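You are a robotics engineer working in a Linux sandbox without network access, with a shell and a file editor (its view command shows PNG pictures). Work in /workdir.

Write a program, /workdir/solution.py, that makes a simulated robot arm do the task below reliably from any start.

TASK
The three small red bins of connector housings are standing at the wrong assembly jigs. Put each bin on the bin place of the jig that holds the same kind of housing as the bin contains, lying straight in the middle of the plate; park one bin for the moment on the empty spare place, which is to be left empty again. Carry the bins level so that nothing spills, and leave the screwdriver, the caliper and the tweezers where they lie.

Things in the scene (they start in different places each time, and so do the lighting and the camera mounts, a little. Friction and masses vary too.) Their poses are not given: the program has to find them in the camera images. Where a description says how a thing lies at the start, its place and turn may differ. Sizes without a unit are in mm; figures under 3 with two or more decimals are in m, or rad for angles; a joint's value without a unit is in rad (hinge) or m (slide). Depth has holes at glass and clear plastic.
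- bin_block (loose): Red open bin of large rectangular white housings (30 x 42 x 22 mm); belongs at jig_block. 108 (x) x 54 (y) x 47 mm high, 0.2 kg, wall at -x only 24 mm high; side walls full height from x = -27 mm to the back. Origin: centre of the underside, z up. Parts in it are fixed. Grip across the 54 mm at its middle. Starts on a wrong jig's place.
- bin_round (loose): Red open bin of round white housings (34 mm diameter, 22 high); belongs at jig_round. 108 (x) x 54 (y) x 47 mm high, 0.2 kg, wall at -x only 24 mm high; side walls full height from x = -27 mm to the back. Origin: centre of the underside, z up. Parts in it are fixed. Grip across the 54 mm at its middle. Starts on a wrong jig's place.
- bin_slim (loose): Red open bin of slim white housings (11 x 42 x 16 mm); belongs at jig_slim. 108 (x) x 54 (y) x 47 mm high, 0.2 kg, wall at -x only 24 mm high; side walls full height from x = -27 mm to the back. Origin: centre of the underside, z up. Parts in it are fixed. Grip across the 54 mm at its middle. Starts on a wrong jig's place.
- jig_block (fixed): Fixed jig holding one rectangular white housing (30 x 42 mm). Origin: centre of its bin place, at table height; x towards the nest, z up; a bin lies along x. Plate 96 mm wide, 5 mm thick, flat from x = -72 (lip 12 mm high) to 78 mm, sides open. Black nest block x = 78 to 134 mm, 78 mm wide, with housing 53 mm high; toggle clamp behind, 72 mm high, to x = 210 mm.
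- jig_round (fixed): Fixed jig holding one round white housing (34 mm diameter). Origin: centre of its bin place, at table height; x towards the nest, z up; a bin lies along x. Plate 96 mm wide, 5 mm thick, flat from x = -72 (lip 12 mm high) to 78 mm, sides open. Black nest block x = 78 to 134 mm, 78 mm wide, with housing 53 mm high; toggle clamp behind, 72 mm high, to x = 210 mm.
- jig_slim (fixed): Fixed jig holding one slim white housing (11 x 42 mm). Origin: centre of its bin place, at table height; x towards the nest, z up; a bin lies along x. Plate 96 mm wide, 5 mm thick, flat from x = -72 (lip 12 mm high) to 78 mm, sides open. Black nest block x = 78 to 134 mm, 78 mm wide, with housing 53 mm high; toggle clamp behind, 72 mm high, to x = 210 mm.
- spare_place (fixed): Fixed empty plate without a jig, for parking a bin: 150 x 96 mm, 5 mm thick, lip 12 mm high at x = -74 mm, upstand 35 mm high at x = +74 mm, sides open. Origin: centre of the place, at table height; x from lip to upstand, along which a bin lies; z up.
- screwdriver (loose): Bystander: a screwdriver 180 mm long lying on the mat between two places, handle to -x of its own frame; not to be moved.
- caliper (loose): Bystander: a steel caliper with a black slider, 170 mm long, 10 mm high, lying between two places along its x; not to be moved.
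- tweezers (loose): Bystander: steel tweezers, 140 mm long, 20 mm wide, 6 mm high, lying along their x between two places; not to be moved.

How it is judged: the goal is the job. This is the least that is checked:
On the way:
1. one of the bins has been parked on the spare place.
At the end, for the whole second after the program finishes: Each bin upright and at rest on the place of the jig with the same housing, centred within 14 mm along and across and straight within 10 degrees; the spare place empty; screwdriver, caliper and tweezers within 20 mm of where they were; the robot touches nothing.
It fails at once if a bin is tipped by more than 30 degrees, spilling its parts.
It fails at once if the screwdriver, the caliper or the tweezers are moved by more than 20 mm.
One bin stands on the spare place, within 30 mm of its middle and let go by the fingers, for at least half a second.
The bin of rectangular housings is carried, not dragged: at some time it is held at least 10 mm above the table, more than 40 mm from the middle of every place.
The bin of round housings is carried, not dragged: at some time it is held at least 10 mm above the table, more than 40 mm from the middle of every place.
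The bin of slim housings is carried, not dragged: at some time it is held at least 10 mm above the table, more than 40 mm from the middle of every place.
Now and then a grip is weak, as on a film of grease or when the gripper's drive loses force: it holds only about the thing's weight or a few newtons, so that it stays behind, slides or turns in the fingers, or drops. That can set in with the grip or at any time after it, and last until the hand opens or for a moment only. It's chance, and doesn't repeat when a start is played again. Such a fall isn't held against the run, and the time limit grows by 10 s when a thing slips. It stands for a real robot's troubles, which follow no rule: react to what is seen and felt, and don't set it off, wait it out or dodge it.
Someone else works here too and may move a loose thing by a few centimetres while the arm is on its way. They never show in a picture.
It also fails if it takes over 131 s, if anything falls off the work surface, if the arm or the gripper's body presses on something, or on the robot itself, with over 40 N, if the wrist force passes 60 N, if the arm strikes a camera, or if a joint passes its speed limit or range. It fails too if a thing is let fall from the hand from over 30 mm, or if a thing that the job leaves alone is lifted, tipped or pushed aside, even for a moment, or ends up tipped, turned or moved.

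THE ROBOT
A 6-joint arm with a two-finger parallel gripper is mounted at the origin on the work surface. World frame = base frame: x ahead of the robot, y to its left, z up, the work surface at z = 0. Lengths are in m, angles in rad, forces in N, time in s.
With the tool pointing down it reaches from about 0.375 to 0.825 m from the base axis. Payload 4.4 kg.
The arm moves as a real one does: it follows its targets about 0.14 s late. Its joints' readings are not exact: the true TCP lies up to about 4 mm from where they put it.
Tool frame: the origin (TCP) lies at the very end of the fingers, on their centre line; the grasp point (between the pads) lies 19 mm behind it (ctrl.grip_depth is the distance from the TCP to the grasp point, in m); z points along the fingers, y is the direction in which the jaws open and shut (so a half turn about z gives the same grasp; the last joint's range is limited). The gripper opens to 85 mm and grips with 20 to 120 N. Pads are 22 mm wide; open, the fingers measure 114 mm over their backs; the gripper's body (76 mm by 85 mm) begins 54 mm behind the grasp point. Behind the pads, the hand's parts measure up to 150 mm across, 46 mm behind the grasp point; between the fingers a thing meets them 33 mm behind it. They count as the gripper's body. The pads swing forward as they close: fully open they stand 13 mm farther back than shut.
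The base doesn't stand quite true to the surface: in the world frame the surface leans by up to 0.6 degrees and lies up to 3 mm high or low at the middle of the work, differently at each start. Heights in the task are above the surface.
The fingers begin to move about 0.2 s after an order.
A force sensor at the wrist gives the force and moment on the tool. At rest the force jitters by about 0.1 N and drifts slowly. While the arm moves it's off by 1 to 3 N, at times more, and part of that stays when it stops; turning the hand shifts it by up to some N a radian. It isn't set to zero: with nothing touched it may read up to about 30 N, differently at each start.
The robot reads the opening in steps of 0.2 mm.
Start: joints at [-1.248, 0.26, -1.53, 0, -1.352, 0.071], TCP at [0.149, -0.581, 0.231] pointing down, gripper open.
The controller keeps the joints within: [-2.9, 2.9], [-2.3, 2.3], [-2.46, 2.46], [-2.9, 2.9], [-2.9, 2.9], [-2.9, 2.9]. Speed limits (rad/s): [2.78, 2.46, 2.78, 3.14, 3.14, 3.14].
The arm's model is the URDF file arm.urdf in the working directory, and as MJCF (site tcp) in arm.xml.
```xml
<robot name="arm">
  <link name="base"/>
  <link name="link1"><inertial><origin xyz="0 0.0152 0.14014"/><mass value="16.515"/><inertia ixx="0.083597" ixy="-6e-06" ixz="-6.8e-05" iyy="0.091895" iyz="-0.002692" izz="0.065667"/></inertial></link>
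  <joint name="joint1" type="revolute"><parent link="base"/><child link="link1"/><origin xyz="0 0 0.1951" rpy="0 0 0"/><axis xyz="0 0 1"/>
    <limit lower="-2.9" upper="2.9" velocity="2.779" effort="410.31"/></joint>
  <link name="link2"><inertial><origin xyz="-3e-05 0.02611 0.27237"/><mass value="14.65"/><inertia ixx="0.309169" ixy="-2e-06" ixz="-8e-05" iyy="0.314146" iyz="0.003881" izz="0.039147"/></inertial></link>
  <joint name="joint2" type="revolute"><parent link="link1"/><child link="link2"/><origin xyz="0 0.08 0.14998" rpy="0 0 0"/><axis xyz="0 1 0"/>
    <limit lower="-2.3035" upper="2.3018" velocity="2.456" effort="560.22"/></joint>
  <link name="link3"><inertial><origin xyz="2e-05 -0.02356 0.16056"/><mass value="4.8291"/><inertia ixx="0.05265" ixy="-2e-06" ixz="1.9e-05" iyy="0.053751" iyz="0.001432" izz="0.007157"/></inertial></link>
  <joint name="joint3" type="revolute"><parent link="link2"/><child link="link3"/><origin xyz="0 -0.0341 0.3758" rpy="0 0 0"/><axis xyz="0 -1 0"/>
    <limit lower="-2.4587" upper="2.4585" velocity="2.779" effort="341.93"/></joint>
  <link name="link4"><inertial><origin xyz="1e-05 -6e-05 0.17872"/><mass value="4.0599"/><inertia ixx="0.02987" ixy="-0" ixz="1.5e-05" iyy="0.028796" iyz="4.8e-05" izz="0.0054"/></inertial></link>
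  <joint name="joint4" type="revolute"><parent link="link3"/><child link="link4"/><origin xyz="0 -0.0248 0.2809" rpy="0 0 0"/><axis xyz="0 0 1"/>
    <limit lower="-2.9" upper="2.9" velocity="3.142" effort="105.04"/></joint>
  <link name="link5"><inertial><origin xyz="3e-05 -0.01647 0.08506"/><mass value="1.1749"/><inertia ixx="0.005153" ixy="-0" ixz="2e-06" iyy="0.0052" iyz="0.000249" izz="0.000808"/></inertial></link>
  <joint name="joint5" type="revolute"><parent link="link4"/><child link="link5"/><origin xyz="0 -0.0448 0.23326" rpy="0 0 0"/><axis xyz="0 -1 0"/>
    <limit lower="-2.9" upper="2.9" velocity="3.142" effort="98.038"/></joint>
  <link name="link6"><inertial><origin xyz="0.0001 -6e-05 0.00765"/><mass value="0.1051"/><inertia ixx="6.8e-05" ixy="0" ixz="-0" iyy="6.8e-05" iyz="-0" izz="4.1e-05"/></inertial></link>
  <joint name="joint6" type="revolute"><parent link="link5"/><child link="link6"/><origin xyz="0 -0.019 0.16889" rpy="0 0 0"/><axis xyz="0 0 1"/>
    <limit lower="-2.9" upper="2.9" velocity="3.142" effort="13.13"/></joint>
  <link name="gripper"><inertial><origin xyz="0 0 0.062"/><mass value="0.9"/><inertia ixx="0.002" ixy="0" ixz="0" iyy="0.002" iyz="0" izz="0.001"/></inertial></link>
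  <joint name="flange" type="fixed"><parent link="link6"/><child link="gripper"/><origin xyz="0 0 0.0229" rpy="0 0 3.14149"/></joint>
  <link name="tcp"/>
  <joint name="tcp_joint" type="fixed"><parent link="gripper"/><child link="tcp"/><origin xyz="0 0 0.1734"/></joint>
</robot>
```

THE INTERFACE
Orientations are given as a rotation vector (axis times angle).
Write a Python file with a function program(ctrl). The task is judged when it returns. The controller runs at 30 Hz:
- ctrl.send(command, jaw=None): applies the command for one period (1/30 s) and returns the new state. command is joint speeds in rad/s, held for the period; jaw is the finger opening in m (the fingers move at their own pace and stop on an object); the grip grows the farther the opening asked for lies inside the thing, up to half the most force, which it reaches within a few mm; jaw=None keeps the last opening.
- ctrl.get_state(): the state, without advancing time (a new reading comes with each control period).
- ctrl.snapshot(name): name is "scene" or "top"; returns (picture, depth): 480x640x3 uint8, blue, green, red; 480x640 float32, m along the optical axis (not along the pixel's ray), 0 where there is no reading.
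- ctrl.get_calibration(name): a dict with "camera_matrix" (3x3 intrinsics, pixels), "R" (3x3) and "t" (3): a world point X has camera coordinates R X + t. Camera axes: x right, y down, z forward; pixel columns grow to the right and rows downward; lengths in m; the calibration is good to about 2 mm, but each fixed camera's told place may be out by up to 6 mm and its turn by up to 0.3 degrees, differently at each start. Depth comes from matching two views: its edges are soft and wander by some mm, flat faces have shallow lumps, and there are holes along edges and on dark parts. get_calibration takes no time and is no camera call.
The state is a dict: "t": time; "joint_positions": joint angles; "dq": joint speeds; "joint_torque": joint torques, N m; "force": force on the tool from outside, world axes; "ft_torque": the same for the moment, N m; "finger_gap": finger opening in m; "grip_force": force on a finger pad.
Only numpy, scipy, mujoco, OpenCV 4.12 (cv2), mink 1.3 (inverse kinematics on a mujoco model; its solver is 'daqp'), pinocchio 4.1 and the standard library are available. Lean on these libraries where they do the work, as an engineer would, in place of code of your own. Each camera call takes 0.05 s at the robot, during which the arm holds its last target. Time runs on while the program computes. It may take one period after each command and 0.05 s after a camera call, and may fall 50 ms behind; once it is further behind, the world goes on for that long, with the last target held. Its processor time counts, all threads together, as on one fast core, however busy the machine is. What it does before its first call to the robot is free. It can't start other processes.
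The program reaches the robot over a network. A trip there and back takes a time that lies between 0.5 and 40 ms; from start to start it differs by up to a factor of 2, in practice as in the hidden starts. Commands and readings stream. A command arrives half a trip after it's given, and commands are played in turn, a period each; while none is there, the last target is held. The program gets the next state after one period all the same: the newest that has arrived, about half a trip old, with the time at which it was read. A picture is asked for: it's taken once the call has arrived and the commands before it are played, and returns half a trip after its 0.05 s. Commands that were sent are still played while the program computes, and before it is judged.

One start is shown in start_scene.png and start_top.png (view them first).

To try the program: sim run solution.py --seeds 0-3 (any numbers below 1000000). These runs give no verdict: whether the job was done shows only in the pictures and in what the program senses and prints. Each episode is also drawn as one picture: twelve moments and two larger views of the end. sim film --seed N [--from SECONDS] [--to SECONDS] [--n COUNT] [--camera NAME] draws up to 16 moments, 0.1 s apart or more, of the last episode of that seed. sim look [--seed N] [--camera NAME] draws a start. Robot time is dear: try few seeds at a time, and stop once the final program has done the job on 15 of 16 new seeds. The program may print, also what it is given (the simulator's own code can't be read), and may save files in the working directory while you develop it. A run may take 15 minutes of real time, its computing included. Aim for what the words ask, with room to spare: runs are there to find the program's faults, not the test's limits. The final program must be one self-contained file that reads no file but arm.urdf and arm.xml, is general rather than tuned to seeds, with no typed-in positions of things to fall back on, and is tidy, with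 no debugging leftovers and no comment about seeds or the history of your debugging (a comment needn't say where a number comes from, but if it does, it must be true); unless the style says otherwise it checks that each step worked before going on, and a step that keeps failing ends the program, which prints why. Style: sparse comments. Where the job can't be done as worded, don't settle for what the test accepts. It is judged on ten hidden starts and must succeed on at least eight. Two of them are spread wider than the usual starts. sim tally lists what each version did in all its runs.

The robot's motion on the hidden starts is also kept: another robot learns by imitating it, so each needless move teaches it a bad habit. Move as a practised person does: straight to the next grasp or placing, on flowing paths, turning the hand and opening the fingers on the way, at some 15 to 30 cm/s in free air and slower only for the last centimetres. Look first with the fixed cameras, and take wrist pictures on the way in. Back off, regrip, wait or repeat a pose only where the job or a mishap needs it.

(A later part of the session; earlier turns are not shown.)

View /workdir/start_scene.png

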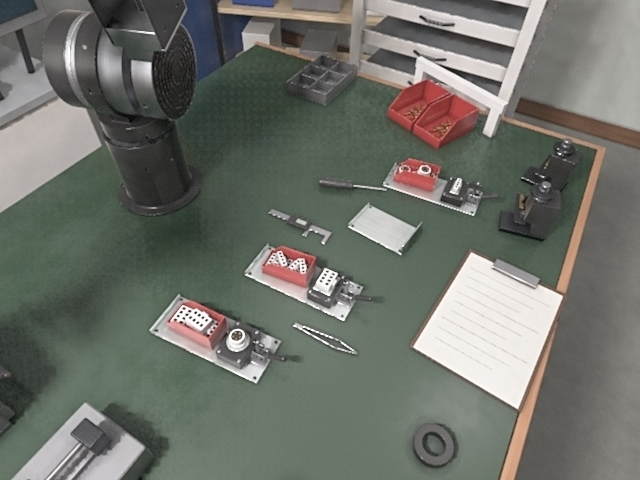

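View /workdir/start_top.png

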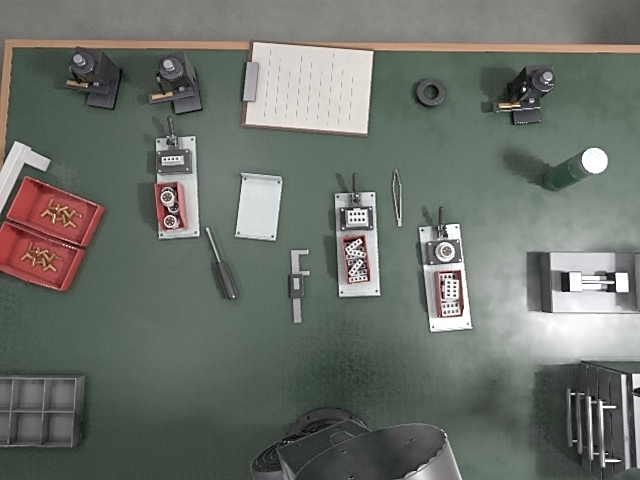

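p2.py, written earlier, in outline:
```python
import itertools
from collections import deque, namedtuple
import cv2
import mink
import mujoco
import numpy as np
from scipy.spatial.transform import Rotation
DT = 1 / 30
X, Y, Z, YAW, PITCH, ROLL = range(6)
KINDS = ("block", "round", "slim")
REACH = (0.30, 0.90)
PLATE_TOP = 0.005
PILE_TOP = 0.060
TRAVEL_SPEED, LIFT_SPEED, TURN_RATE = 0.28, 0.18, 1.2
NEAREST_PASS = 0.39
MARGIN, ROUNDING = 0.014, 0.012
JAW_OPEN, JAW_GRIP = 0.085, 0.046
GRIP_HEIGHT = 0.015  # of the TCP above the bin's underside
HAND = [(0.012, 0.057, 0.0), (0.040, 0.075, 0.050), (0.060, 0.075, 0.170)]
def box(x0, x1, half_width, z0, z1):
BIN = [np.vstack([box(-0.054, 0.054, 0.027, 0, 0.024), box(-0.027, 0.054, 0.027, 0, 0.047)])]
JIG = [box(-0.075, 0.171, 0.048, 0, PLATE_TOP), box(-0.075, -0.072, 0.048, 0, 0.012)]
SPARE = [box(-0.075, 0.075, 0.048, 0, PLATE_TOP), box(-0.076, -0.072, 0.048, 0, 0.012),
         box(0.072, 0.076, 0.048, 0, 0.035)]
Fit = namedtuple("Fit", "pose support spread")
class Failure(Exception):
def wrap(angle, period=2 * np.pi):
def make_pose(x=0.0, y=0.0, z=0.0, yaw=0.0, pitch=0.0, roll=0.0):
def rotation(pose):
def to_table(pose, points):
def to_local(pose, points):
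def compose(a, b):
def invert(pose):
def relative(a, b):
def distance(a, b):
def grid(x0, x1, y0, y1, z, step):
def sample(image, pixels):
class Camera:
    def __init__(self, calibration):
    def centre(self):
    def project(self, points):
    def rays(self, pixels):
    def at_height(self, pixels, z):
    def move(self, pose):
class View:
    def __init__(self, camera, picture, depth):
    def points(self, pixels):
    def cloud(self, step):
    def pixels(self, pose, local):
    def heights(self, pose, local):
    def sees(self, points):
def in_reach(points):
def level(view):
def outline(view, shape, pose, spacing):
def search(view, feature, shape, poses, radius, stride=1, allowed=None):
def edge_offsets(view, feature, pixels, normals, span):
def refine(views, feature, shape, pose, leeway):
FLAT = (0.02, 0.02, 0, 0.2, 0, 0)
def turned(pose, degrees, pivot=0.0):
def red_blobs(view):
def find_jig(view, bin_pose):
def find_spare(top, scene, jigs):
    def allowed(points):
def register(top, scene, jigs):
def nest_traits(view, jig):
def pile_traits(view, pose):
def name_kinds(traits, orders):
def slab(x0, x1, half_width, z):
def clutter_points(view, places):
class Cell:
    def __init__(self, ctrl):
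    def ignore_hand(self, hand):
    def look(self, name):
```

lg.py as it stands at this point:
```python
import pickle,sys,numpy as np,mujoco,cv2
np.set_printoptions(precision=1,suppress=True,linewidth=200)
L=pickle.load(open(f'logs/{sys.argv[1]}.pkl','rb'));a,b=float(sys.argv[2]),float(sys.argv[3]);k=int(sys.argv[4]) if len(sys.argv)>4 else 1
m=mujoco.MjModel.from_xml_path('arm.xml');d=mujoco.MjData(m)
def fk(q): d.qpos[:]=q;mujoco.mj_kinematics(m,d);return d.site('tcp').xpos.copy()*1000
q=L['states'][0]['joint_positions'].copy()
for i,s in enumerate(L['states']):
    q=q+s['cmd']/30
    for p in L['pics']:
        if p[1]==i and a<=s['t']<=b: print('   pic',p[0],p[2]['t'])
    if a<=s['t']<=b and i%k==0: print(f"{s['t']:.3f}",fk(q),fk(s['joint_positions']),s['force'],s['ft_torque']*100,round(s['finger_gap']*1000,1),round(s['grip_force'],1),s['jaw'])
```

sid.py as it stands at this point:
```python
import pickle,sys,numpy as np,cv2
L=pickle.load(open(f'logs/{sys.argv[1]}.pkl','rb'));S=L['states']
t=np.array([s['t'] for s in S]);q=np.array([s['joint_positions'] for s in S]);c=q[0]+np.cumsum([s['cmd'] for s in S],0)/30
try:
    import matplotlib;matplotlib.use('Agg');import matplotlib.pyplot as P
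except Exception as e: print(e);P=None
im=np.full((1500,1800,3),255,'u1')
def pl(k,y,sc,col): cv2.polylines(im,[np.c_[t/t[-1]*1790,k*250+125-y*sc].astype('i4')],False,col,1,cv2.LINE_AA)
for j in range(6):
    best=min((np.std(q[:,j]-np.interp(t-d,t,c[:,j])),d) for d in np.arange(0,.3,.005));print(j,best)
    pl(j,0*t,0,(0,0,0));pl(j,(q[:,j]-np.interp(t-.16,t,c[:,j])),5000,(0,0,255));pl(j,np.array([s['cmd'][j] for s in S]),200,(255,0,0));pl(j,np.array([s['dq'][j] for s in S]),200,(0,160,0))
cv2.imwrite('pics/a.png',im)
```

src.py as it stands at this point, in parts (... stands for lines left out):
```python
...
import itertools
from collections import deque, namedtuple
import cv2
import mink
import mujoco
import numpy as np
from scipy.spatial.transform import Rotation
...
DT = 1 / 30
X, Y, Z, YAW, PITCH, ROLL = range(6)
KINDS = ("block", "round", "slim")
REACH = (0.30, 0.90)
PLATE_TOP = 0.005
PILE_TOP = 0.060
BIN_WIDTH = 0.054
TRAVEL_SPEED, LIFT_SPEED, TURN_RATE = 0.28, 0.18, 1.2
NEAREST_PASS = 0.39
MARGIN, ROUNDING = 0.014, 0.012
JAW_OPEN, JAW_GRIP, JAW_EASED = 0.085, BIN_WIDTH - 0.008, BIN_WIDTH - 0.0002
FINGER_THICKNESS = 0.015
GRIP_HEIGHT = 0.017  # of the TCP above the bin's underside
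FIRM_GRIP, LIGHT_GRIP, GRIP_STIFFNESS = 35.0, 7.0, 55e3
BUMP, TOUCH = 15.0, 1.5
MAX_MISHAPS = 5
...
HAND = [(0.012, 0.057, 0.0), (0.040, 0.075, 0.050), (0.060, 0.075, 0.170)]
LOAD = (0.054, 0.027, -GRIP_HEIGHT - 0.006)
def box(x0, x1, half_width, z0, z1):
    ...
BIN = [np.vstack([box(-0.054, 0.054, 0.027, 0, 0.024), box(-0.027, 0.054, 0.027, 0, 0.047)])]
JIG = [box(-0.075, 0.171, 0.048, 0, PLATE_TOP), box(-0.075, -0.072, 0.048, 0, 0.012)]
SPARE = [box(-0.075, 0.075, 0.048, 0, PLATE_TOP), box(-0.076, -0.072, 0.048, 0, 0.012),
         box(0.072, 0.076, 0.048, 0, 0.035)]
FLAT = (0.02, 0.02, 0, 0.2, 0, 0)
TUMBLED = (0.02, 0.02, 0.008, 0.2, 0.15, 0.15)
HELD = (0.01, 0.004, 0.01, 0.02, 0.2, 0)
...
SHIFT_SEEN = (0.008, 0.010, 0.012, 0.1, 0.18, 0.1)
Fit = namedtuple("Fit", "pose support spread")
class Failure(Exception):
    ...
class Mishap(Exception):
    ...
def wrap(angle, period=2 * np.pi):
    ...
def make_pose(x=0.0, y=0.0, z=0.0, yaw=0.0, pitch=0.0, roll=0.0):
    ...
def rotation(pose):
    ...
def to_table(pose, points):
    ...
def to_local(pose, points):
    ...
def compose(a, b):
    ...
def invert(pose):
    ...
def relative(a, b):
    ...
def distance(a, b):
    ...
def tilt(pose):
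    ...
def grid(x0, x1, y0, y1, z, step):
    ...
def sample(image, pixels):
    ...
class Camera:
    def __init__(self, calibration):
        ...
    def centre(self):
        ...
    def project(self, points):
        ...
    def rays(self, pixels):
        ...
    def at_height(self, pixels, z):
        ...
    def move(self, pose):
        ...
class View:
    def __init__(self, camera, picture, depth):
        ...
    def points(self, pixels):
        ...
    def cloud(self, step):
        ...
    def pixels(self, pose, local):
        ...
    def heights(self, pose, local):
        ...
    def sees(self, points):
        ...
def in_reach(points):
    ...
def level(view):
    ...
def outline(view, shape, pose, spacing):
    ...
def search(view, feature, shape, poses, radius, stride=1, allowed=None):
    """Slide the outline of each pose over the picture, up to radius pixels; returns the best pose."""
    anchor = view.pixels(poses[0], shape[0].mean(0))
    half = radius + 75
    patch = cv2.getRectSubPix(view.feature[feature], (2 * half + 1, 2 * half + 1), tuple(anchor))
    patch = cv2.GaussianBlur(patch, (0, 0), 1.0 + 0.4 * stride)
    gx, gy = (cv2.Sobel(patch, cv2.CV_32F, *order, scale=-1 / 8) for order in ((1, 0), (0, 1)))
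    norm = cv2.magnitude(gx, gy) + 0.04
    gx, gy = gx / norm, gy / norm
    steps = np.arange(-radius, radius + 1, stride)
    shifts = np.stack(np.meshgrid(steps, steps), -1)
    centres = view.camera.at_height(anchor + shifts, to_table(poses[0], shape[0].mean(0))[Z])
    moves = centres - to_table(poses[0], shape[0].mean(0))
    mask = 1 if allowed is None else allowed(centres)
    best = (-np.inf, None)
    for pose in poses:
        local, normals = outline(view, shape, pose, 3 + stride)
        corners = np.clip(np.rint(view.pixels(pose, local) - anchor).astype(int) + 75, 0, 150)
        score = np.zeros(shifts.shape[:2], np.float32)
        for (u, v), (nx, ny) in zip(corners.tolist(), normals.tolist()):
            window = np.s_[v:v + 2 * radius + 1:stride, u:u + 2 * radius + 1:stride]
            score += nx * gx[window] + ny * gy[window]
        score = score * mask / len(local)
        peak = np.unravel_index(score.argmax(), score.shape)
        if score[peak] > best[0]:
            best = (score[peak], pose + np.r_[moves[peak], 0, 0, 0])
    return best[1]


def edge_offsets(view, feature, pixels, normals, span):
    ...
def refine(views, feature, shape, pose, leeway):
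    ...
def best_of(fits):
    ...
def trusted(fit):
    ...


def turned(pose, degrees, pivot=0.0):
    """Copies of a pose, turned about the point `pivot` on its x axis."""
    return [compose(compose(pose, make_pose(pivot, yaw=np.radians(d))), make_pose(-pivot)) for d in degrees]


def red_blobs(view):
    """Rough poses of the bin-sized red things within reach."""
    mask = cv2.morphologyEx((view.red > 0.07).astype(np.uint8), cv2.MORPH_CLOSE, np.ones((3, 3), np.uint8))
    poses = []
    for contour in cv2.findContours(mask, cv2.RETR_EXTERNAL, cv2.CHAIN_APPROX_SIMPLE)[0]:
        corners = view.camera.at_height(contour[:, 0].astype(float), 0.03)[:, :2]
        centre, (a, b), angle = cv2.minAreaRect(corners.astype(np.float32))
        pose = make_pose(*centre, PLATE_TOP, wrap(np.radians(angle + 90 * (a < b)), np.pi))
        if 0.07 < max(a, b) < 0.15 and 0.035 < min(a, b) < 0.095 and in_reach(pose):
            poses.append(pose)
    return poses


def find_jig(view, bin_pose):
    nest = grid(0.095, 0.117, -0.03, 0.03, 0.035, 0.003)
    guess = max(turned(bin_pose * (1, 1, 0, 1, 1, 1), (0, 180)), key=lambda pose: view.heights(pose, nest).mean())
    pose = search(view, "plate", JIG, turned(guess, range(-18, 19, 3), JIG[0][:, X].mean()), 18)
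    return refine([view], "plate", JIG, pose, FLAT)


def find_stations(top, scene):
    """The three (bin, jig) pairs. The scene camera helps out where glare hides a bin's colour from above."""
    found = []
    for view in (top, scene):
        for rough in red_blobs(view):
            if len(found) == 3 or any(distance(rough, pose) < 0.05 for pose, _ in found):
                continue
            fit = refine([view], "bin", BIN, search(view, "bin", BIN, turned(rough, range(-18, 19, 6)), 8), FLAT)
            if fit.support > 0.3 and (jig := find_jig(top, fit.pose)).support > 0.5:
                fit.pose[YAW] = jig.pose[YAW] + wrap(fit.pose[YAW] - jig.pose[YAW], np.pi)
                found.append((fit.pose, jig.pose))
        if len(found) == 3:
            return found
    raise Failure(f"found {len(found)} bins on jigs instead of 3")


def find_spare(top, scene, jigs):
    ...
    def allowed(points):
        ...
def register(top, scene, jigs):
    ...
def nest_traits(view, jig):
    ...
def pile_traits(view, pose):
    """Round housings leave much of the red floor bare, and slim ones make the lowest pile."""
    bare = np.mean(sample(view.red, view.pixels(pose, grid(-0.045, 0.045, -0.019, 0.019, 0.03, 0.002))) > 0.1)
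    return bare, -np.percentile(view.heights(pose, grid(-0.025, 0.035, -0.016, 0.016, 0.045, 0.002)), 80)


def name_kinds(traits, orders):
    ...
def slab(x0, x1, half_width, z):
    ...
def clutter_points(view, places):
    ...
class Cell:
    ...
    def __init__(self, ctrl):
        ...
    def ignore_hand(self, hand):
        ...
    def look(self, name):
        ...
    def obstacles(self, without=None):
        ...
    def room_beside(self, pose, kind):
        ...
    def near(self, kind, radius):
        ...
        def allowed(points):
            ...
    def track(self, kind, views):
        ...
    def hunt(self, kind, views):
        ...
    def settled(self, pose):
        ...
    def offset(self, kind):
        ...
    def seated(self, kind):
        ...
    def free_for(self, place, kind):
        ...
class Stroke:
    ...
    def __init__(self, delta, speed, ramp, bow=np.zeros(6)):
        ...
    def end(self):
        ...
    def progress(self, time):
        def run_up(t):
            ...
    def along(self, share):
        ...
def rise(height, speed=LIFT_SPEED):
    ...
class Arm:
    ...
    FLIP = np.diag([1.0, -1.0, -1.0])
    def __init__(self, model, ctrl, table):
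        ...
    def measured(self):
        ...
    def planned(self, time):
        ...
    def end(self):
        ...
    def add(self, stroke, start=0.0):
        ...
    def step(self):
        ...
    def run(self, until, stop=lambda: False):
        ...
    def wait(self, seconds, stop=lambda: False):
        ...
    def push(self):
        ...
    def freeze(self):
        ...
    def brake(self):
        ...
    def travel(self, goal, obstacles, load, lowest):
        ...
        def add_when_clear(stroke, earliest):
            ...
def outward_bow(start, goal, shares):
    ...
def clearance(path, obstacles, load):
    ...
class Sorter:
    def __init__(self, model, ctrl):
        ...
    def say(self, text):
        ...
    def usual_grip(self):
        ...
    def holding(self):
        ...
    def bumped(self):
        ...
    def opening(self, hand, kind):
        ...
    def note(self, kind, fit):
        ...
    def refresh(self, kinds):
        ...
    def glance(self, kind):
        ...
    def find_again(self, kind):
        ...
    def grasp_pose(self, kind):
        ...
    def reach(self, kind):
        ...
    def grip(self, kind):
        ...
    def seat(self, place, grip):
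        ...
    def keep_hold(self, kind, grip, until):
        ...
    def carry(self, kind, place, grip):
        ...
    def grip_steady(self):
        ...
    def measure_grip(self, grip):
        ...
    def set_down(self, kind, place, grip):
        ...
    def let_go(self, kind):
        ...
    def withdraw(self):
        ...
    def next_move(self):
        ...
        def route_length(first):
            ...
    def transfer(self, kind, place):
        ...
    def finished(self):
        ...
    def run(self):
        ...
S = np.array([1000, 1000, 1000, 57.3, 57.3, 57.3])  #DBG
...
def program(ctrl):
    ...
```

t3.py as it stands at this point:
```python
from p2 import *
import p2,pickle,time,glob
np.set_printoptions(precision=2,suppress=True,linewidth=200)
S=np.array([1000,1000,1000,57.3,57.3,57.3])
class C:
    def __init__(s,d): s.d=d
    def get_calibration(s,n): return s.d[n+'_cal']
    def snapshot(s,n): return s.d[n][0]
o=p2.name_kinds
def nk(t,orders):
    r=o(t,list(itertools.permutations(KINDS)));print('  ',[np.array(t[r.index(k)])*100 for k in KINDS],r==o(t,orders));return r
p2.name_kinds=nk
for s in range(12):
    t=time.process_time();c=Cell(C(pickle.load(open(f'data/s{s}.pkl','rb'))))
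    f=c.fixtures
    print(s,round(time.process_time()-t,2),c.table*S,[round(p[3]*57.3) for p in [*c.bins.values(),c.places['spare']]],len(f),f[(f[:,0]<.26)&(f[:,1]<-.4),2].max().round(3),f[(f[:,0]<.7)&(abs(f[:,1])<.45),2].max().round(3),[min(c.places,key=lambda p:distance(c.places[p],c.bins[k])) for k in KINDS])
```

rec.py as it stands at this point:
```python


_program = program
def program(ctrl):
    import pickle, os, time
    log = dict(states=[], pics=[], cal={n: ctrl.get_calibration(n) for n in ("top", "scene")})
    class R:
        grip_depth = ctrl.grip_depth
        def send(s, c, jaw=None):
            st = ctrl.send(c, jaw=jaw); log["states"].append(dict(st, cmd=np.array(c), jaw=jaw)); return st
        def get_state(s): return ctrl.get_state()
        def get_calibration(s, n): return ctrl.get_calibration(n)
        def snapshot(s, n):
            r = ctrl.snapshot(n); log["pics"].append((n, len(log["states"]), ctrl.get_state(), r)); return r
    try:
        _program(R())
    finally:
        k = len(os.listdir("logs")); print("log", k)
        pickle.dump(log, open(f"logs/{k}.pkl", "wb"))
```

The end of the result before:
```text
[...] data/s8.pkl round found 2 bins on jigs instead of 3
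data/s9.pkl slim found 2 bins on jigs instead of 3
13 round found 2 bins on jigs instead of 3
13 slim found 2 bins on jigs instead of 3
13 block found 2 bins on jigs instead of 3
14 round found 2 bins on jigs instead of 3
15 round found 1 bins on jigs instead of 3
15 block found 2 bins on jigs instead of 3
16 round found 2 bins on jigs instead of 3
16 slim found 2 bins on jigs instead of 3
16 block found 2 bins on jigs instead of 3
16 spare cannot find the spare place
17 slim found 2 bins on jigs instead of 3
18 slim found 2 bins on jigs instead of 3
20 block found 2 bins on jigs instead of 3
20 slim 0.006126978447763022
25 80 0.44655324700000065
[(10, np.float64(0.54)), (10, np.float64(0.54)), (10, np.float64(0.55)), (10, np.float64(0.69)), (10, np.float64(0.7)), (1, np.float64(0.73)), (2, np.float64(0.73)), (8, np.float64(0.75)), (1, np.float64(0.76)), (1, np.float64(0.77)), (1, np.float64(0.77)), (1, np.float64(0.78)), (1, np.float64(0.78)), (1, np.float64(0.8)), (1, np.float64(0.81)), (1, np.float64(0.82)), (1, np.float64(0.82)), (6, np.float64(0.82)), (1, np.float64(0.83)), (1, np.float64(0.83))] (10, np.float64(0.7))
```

```bash
cd /workdir; cat > t6.py <<'E'
exec(open('src.py').read())
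import pickle
class C:
    def __init__(s,c,p): s.c,s.p=c,p
    def get_calibration(s,n): return s.c[n]
    def snapshot(s,n): return s.p[n]
v,u=np.mgrid[:480,:640];out=[]
for f,key in(('s1','block'),('s10','round'),('s9','slim'),('s5','spare')):
    d=pickle.load(open(f'data/{f}.pkl','rb'));c={n:d[n+'_cal'] for n in('top','scene')};p={n:d[n][0] for n in('top','scene')}
    ref=Cell(C(c,p));pl=ref.places[key]
    q=ref.cameras['top'].project(pl[:3]);g=np.exp(-((u-q[0])**2+(v-q[1])**2)/2/70**2)[...,None]
    im=p['top'][0].astype(float);mat=(im[...,1]-im[...,2]>5)[...,None]
    im=(255-(255-im)*(1-g*np.where(mat,.78,np.where(im[...,1:2]>135,.95,.4)))).astype('u1')
    out.append(cv2.resize(cv2.getRectSubPix(im,(160,200),tuple(q)),None,fx=3,fy=3))
    top,sc=View(Camera(c['top']),im,p['top'][1]),View(Camera(c['scene']),*p['scene']);level(top);level(sc)
    for w in(top,sc):
      for r in red_blobs(w):
        if distance(r,pl)<.05:
            fit=refine([w],"bin",BIN,search(w,"bin",BIN,turned(r,range(-18,19,6)),8),FLAT);j=find_jig(top,fit.pose);print(f,w is top,fit.support,j.support,(j.pose-pl)*S)
    print(f,[round(distance(r,pl),2) for r in red_blobs(sc)])
cv2.imwrite('pics/a.png',np.hstack(out))
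E
python3 t6.py
```

View /workdir/pics/a.png

```text
s1 True 0.5131578947368421 0.38650306748466257 [-4.3 30.7  0.   4.5  0.   0. ]
s1 [0.68, 0.45]
s10 [0.51]
s9 [0.55, 0.38]
s5 [0.3]
```

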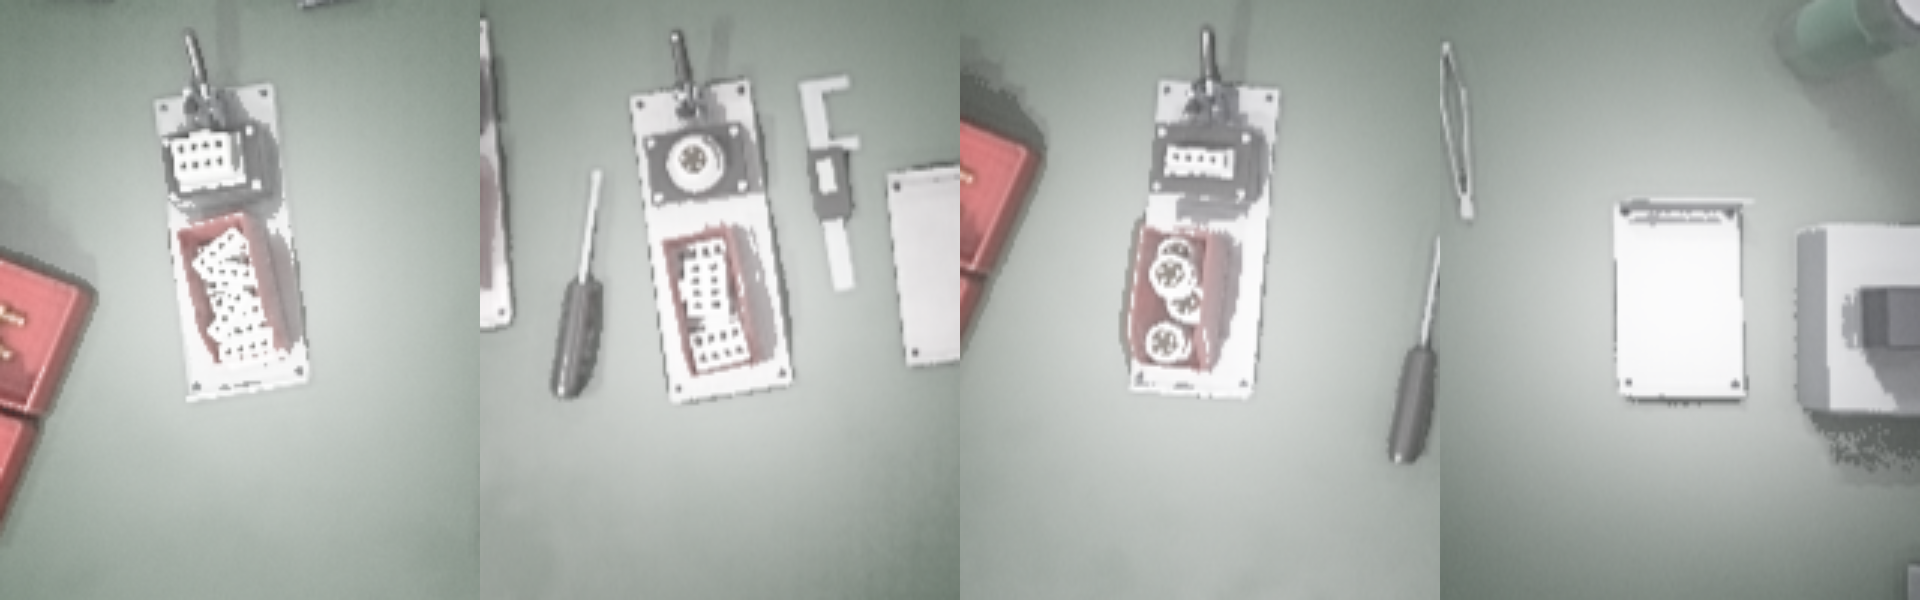

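```bash
cd /workdir; python3 - <<'E'
s=open('src.py').read()
def rep(a,b):
    global s
    assert s.count(a)==1,a
    s=s.replace(a,b)
rep('cv2.magnitude(gx, gy) + 0.04','cv2.magnitude(gx, gy) + {"bin": 0.04, "plate": 0.008}[feature]')
rep('def red_blobs(view):','def red_blobs(view, redness):');rep('view.red > 0.07','view.red > redness')
rep('0.07 < max(a, b) < 0.15 and 0.035 < min(a, b) < 0.095','0.07 < max(a, b) < 0.18 and 0.035 < min(a, b) < 0.13')
rep('''    for view in (top, scene):
        for rough in red_blobs(view):''','''    for view, redness in ((top, 0.07), (scene, 0.07), (top, 0.04)):
        for rough in red_blobs(view, redness):''')
rep('turned(rough, range(-18, 19, 6)), 8)','turned(rough, range(-30, 31, 6)), 8)')
rep('''    pose = search(view, "plate", JIG, turned(guess, range(-18, 19, 3), JIG[0][:, X].mean()), 18)
    return refine([view], "plate", JIG, pose, FLAT)''','''    guesses = turned(guess, np.arange(-17.5, 18, 2.5), JIG[0][:, X].mean())
    return best_of([refine([view], "plate", JIG, search(view, "plate", JIG, guesses[k:k + 3], 18), FLAT)
                    for k in range(0, len(guesses), 3)])''')
rep('''    bare = np.mean(sample(view.red, view.pixels(pose, grid(-0.045, 0.045, -0.019, 0.019, 0.03, 0.002))) > 0.1)
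''','''    whole, inside = (sample(view.red, view.pixels(pose, grid(-a, a, -b, b, 0.03, 0.002)))
                     for a, b in ((0.054, 0.028), (0.045, 0.019)))
    bare = np.mean(inside > 0.5 * np.percentile(whole, 90))
''')
open('src.py','w').write(s)
E
python3 t5.py; sed -e 's/^from p2 import \*/from src import */; s/import p2,/import src as p2,/' t3.py > t3b.py; python3 t3b.py | grep array | awk 'NR%2==0'
```

```text
data/s1.pkl block found 2 bins on jigs instead of 3
data/s1.pkl spare cannot find the spare place
data/s5.pkl spare cannot find the spare place
16 spare cannot find the spare place
20 slim 0.005935724575549972
5 80 0.5701762730000013
[(10, np.float64(0.56)), (10, np.float64(0.61)), (10, np.float64(0.64)), (10, np.float64(0.68)), (10, np.float64(0.7)), (1, np.float64(0.73)), (1, np.float64(0.73)), (1, np.float64(0.76)), (1, np.float64(0.76)), (1, np.float64(0.77)), (1, np.float64(0.77)), (2, np.float64(0.78)), (1, np.float64(0.78)), (1, np.float64(0.78)), (1, np.float64(0.79)), (1, np.float64(0.79)), (1, np.float64(0.8)), (1, np.float64(0.83)), (1, np.float64(0.83)), (1, np.float64(0.83))] (10, np.float64(0.7))
   [array([14.78, -5.19]), array([24.57, -4.37]), array([13.04, -3.69])] True
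   [array([ 6.2 , -5.43]), array([24.57, -4.82]), array([11.74, -3.76])] True
   [array([ 6.74, -5.09]), array([28.91, -4.57]), array([ 9.35, -3.46])] True
   [array([ 3.04, -5.17]), array([23.7 , -4.25]), array([12.93, -3.61])] True
   [array([ 8.37, -4.92]), array([30.11, -4.53]), array([ 6.63, -3.73])] True
   [array([ 5.11, -5.32]), array([22.39, -4.24]), array([ 7.93, -3.47])] True
   [array([ 8.37, -5.3 ]), array([25.98, -4.58]), array([12.5 , -3.78])] True
   [array([ 4.67, -5.05]), array([24.57, -4.34]), array([ 5.33, -3.42])] True
   [array([ 4.89, -5.09]), array([22.61, -4.45]), array([ 8.8 , -3.61])] True
   [array([ 7.61, -5.04]), array([26.3 , -4.56]), array([ 5.65, -3.61])] True
   [array([ 9.46, -5.16]), array([28.59, -4.51]), array([15.  , -3.62])] True
   [array([ 9.67, -5.15]), array([23.26, -4.53]), array([ 7.93, -3.52])] True
```

```bash
cd /workdir; cat > inj2.py <<'E'


# development only: fault injection
_carry = Sorter.carry
N = dict(carry=0)
def carry(self, kind, place, grip):
    N["carry"] += 1
    sp = self.cell.places["spare"]
    where = {1: compose(sp, make_pose(0.04, 0, 0.038, 0.15)), 2: compose(sp, make_pose(0, 0.058, 0.009, -0.1)), 4: make_pose(0.66, -0.27, 0.008, 0.9)}.get(N["carry"])
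    if where is None: return _carry(self, kind, place, grip)
    arm = self.arm
    goal = compose(where, invert(grip))
    arm.travel(goal, self.cell.obstacles(without=kind), HAND + [LOAD], 0.08); arm.run(arm.end + 0.3)
    self.let_go(kind); arm.wait(0.4); arm.add(rise(0.09)); arm.run(arm.end)
    arm.add(Stroke(make_pose(0, 0.08, 0, -goal[YAW]), 0.2, 0.3)); arm.run(arm.end)
    self.cell.bins[kind] = self.cell.settled(make_pose(where[X] + 0.02, where[Y] + 0.04))
    print("   INJ left at", where * S)
    raise Mishap("injected drop")
Sorter.carry = carry
E
cat src.py inj2.py > dev.py; sim run dev.py --seeds 7-7
```

```text
seed 7: stopped at 15.72 s: the force at the wrist passed 60 N (15.72 s, 0.2 s of it while the program computed)
  peaks (forces smoothed over 0.04 s; joint_speed as a share of its limit): {'wrist_N': 78.43, 'joint_speed': 0.42}
  printed:
      0.3 s  slim bin to the spare place
       shift [-0.5  0.3  0.   0.3  0.   0. ]
       INJ left at [ 453.4 -409.    38.     9.8    0.     0. ]
      9.0 s  slim bin: injected drop
       hunt [ 435.  -403.3    1.4    5.6  -14.3    1. ] 0.3795180722891566 [2.2 1.1 4.4 1.1 1.3 1.9]
       hunt [ 445.9 -404.8   24.4    4.9  -16.1    5.9] 0.7455621301775148 [0.6 0.7 1.1 0.7 1.  1.3]
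     11.0 s  slim bin to the spare place
       shift [-0.6  0.1  0.  -1.4  0.   0. ]
seed 7 drawn, picture: /workdir/pics/film_35_7.png
1 run
```

```bash
cd /workdir; sim film --seed 7 --from 12.3 --to 15.72 --n 12 --camera scene
```

View /workdir/pics/film_35_7.png

```text
picture: /workdir/pics/part_0_7.png
```

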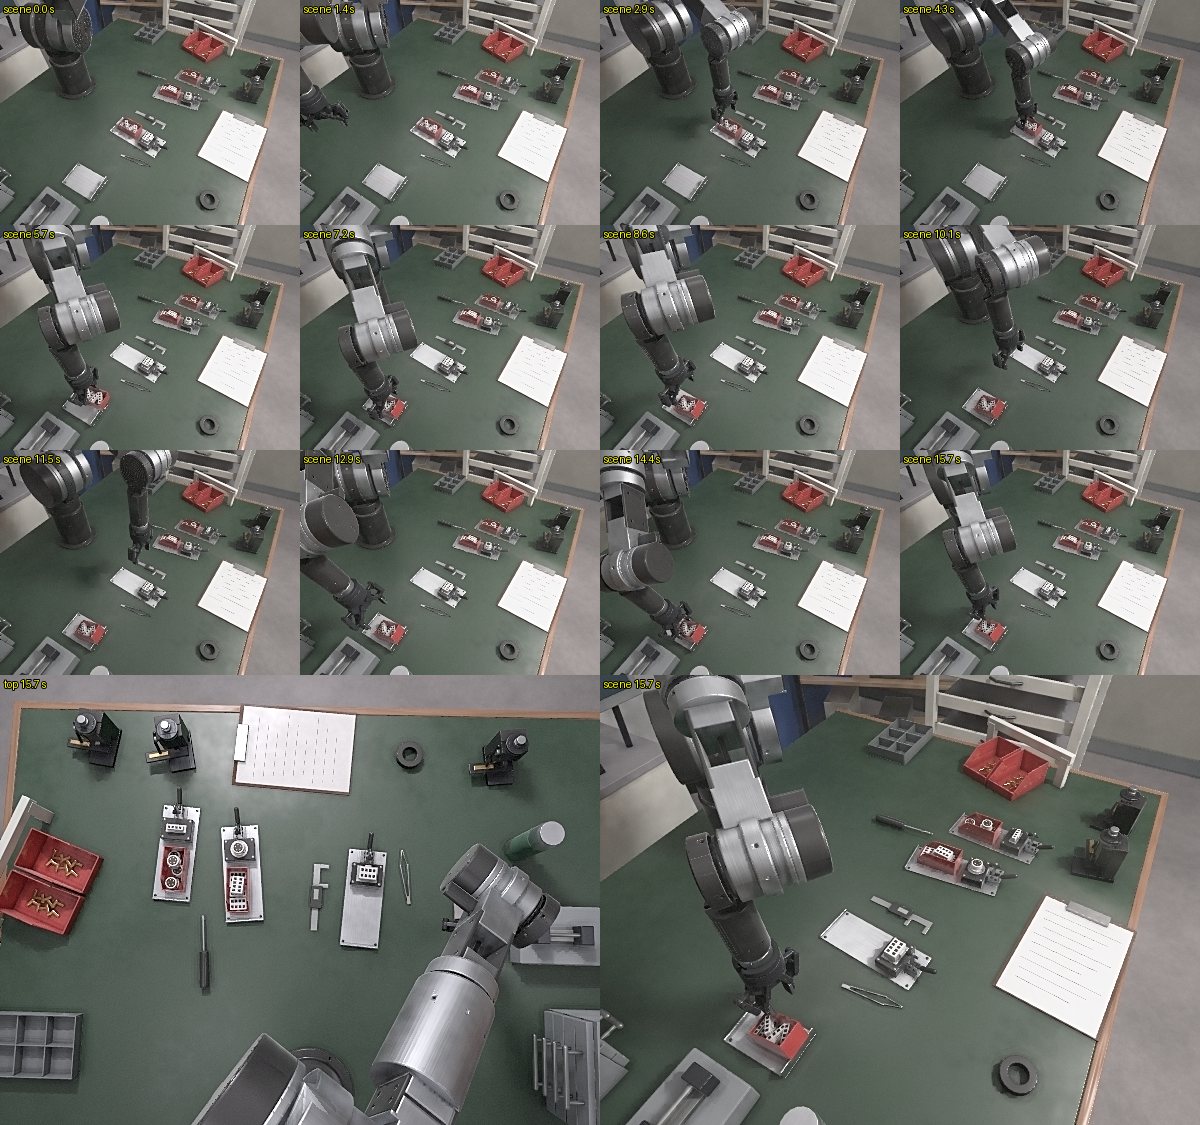

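View /workdir/pics/part_0_7.png

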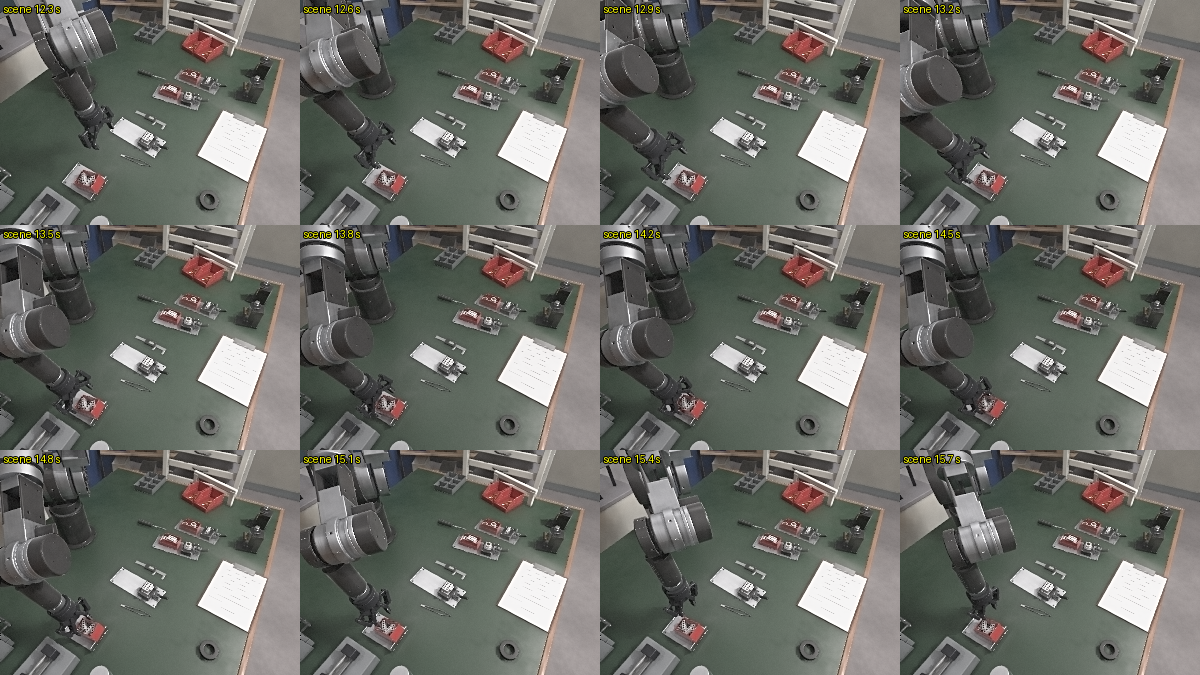

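```bash
cd /workdir; sed -i 's/0.08); arm.run(arm.end + 0.3)/0.08); self.grip_forces = []; self.keep_hold(kind, grip, arm.end + 0.3)/' inj2.py; sed 's/log\["pics"\].append((n, len(log\["states"\]), ctrl.get_state(), r)); //' rec.py > rec2.py; cat src.py inj2.py rec2.py > dev.py; sim run dev.py --seeds 7-7; python3 lg.py 21 13 15.5 2
```

```text
seed 7: ran (63.38 s, 0.32 s of it while the program computed)
  peaks (forces smoothed over 0.04 s; joint_speed as a share of its limit): {'wrist_N': 28.46, 'joint_speed': 0.43}
  printed:
      0.4 s  slim bin to the spare place
       shift [-0.3  0.4  0.  -0.2  0.   0. ]
       INJ left at [ 453.4 -409.    38.     9.8    0.     0. ]
      9.1 s  slim bin: injected drop
       hunt [ 434.9 -403.5    2.     5.8  -14.8    1. ] 0.37349397590361444 [2.4 1.1 4.8 1.1 1.3 1.9]
       hunt [ 445.3 -405.    23.8    5.2  -15.9    5.4] 0.6982248520710059 [0.6 0.8 1.1 0.7 1.  1.4]
     11.1 s  slim bin to the spare place
       shift [-0.7  0.2 -0.  -1.4  0.   0. ]
       INJ left at [ 412.2 -351.9    9.    -4.5    0.     0. ]
     18.6 s  slim bin: injected drop
       hunt [ 414.  -354.4    5.4   -1.1   -0.1   -8.1] 0.5178571428571429 [3.5 1.5 6.4 0.9 2.2 2. ]
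       hunt [ 413.1 -353.8    3.5   -1.2    1.6   -8.3] 0.9090909090909091 [0.7 0.6 1.  0.6 1.4 1.2]
     20.9 s  slim bin to the spare place
       shift [-0.1 -0.3 -0.   0.9  0.  -0. ]
       over [-0.3  2.1 -3.  -0.2 -1.6  0. ] 0.38 [4.  1.7 7.3 0.9 6.1 0. ]
       touch [ 0.9 -0.8  1.1  0.  -0.1 -0.1] [0.4 0.  1.8] 6.761448718607426 26.225
     26.5 s  block bin to the block place
       shift [-0.5 -0.7 -0.   0.3  0.   0. ]
       INJ left at [ 660.  -270.     8.    51.6    0.     0. ]
     37.3 s  block bin: injected drop
       hunt [ 660.4 -266.4    0.    50.     0.     0. ] 0.76 [0.4 0.4 0.  0.6 0.  0. ]
     37.9 s  block bin to the block place
       shift [-0.2 -0.5  0.  -0.2  0.   0. ]
       over2 [-3.4 -0.7 -1.4  0.2  0.   0. ] 0.35 [1.8 1.2 2.4 1.  3.2 0. ]
     42.6 s  the block bin's grip faltered; it now sits 19 mm below the fingertips, pitched 0 degrees
       touch [ 0.8 -0.2 -3.1 -0.  -0.1 -0. ] [-0.2 -1.  16.7] 7.431203965097666 44.05
     44.3 s  round bin to the round place
       shift [-0.8 -0.9  0.   0.5  0.   0. ]
       over [ 0.6 -1.  -0.   0.1 -0.1 -0. ] 0.79 [1.6 3.3 3.5 1.1 1.9 0. ]
       touch [ 1.1  0.4 -1.  -0.  -0.1  0. ] [-1.3  0.1 17.7] 7.457224074751139 51.3
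     51.6 s  slim bin to the slim place
       shift [-0.3 -0.2 -0.   0.3  0.   0. ]
       over [ 1.7 -0.5 -0.4  0.1  1.   0. ] 0.81 [1.3 3.6 3.  1.1 1.8 0. ]
       touch [ 0.9  0.6 -0.7  0.  -0.1  0.1] [-2.4 -3.2 12.1] 8.509055357426405 60.6833
     62.0 s  block bin seated: +1.4 mm along, -1.3 mm across, -0.3 degrees
     62.0 s  round bin seated: +1.6 mm along, +1.0 mm across, -0.0 degrees
     62.0 s  slim bin seated: +2.5 mm along, +0.2 mm across, -0.5 degrees
       side [2.5 1.4 2.6 2. ]
    log 21
seed 7 drawn, picture: /workdir/pics/film_36_7.png
1 run
13.033 [ 438.5 -404.   101.8] [ 436.3 -402.5  111.2] [-1.  -5.6  0.6] [-20.1  20.4  -7.6] 85.0 0.0 0.085
13.100 [ 438.3 -403.8   93.4] [ 438.4 -404.4  109.4] [-1.  -5.3  0.8] [-14.9  21.1  -6.3] 85.0 0.0 0.085
13.167 [ 438.3 -403.7   83.6] [ 441.8 -407.7  108.5] [-0.6 -5.5  1.4] [-17.7  15.3  -8.1] 85.0 0.0 0.085
13.233 [ 438.4 -403.6   73.1] [ 443.7 -409.6  104.3] [-0.8 -5.5  1.6] [-17.1  14.9  -6.8] 85.0 0.0 0.085
13.300 [ 438.4 -403.5   62.8] [ 443.6 -409.2   95.3] [-0.1 -5.8  1.3] [-15.8  16.1  -7.7] 85.0 0.0 0.085
13.367 [ 438.5 -403.5   53.5] [ 442.2 -407.3   82.4] [-0.5 -6.3  1.1] [-17.3  17.1  -7.4] 85.0 0.0 0.085
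13.433 [ 438.5 -403.4   46.1] [ 440.3 -405.    68. ] [-0.5 -5.9  0.3] [-16.9  20.3  -6.8] 85.0 0.0 0.085
13.500 [ 438.5 -403.4   40.8] [ 438.6 -402.8   54.5] [-1.  -5.3 -0.1] [-16.8  21.1  -7.3] 85.0 0.0 0.085
13.567 [ 438.6 -403.3   37.6] [ 437.5 -401.4   43.7] [-0.8 -5.6 -0.3] [-16.9  21.   -7.4] 85.0 0.0 0.085
13.633 [ 438.6 -403.3   36.2] [ 437.1 -400.8   36.6] [-1.  -5.4 -0. ] [-16.5  20.6  -6.2] 85.0 0.0 0.085
13.700 [ 438.6 -403.3   35.9] [ 437.3 -400.9   33.5] [-0.9 -5.5 -0.3] [-17.4  20.2  -7. ] 85.0 0.0 0.085
13.767 [ 438.6 -403.3   35.9] [ 437.9 -401.6   33.2] [-0.7 -5.7  0.7] [-18.7  18.4  -8.2] 85.0 0.0 0.046
13.958 [ 438.6 -403.3   35.9] [ 438.6 -403.1   34.7] [-0.9 -5.4  0.3] [-16.4  19.5  -8.2] 79.4 0.0 0.046
14.025 [ 438.6 -403.3   35.9] [ 438.8 -403.7   35.7] [-0.8 -5.3  0.5] [-17.3  18.7  -8.1] 70.5 0.0 0.046
14.092 [ 438.6 -403.3   35.9] [ 439.  -404.2   36.6] [-1.8 -6.7  1.6] [-39.9  32.6 -12.5] 61.0 0.5 0.046
14.158 [ 438.6 -403.3   35.9] [ 439.3 -404.5   37.3] [ 1.  -9.8 16.4] [-55.8 -79.  -35.9] 54.6 58.8 0.046
14.225 [ 438.6 -403.3   36.1] [ 439.4 -404.5   37.5] [-2.3 -4.4  3.6] [15.2 29.5 -1.7] 54.6 61.0 0.046
14.292 [ 438.6 -403.3   37.5] [ 439.4 -404.5   37.5] [-2.  -4.7  3.7] [10.2 28.9 -2.2] 54.6 61.0 0.046
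14.358 [ 438.5 -403.4   41. ] [ 439.4 -404.5   37.5] [-2.1 -4.7  2.8] [10.  30.8 -3. ] 54.6 61.1 0.046
14.425 [ 438.5 -403.4   46.7] [ 439.6 -404.7   38.1] [-0.9 -5.4 -2.2] [-21.5  35.4  -7.1] 54.4 62.0 0.046
14.492 [ 438.5 -403.5   54.5] [ 439.8 -404.8   40.2] [-0.9 -6.3 -2.5] [-29.4  32.   -9.1] 54.4 62.0 0.046
14.558 [ 438.4 -403.5   63.2] [ 439.1 -402.5   44.5] [-0.8 -5.  -3. ] [-22.3  36.3  -6.5] 54.4 62.0 0.046
14.625 [ 438.  -402.9   71.8] [ 438.3 -401.3   51.2] [-0.7 -5.  -2.8] [-20.7  33.4  -6.2] 54.4 62.0 0.046
14.692 [ 436.7 -400.5   79. ] [ 436.8 -401.3   59.7] [-0.8 -4.9 -1.9] [-20.5  32.1  -6.2] 54.4 62.0 0.046
14.758 [ 434.3 -395.6   84.2] [ 435.2 -402.8   69.4] [-1.1 -5.2 -1.7] [-21.8  37.7  -6.6] 54.4 62.0 0.046
14.825 [ 430.7 -388.5   87. ] [ 434.7 -404.7   79.6] [-0.6 -6.  -1.1] [-29.   29.3  -9.3] 54.4 62.0 0.046
14.892 [ 426.4 -379.6   88. ] [ 434.1 -403.7   87.9] [-0.5 -6.7 -0.2] [-31.5  23.8 -10.5] 54.4 62.1 0.046
14.958 [ 421.8 -370.3   88.1] [ 431.5 -397.8   92.6] [-0.3 -6.9 -0.4] [-27.1  21.9  -9.6] 54.4 62.1 0.046
15.025 [ 417.6 -361.8   88.1] [ 427.6 -388.2   94.6] [-0.6 -5.6 -1.3] [-19.2  20.6  -6.8] 54.4 62.1 0.046
15.092 [ 414.4 -355.2   87.5] [ 423.4 -377.1   95.2] [ 0.  -5.  -0.4] [-11.1  17.6  -5.6] 54.4 62.1 0.046
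15.158 [ 412.5 -351.    85.6] [ 420.1 -367.1   95.4] [-0.1 -3.9 -1.5] [-5.5 13.7 -4.7] 54.4 62.1 0.046
15.225 [ 411.6 -349.2   82.1] [ 418.2 -359.7   94.9] [ 0.3 -4.5 -1.1] [-3.8  8.7 -4.9] 54.4 62.1 0.046
15.292 [ 411.5 -348.8   76.8] [ 417.6 -355.5   94. ] [ 0.4 -4.7 -1.4] [-3.2  6.  -5.9] 54.4 62.1 0.046
15.358 [ 411.5 -348.7   69.9] [ 417.3 -353.8   92.3] [ 0.6 -5.1 -0.7] [-9.7 -1.3 -5.6] 54.4 62.1 0.046
15.425 [ 411.5 -348.6   61.9] [ 415.3 -352.4   87.9] [-0.9 -4.  -0.9] [-1.9 10.3 -5.3] 54.4 62.1 0.046
15.492 [ 411.6 -348.6   53.3] [ 414.6 -352.8   80. ] [ 0.3 -5.  -0.8] [-14.5  -0.5  -5.4] 54.4 62.1 0.046
```

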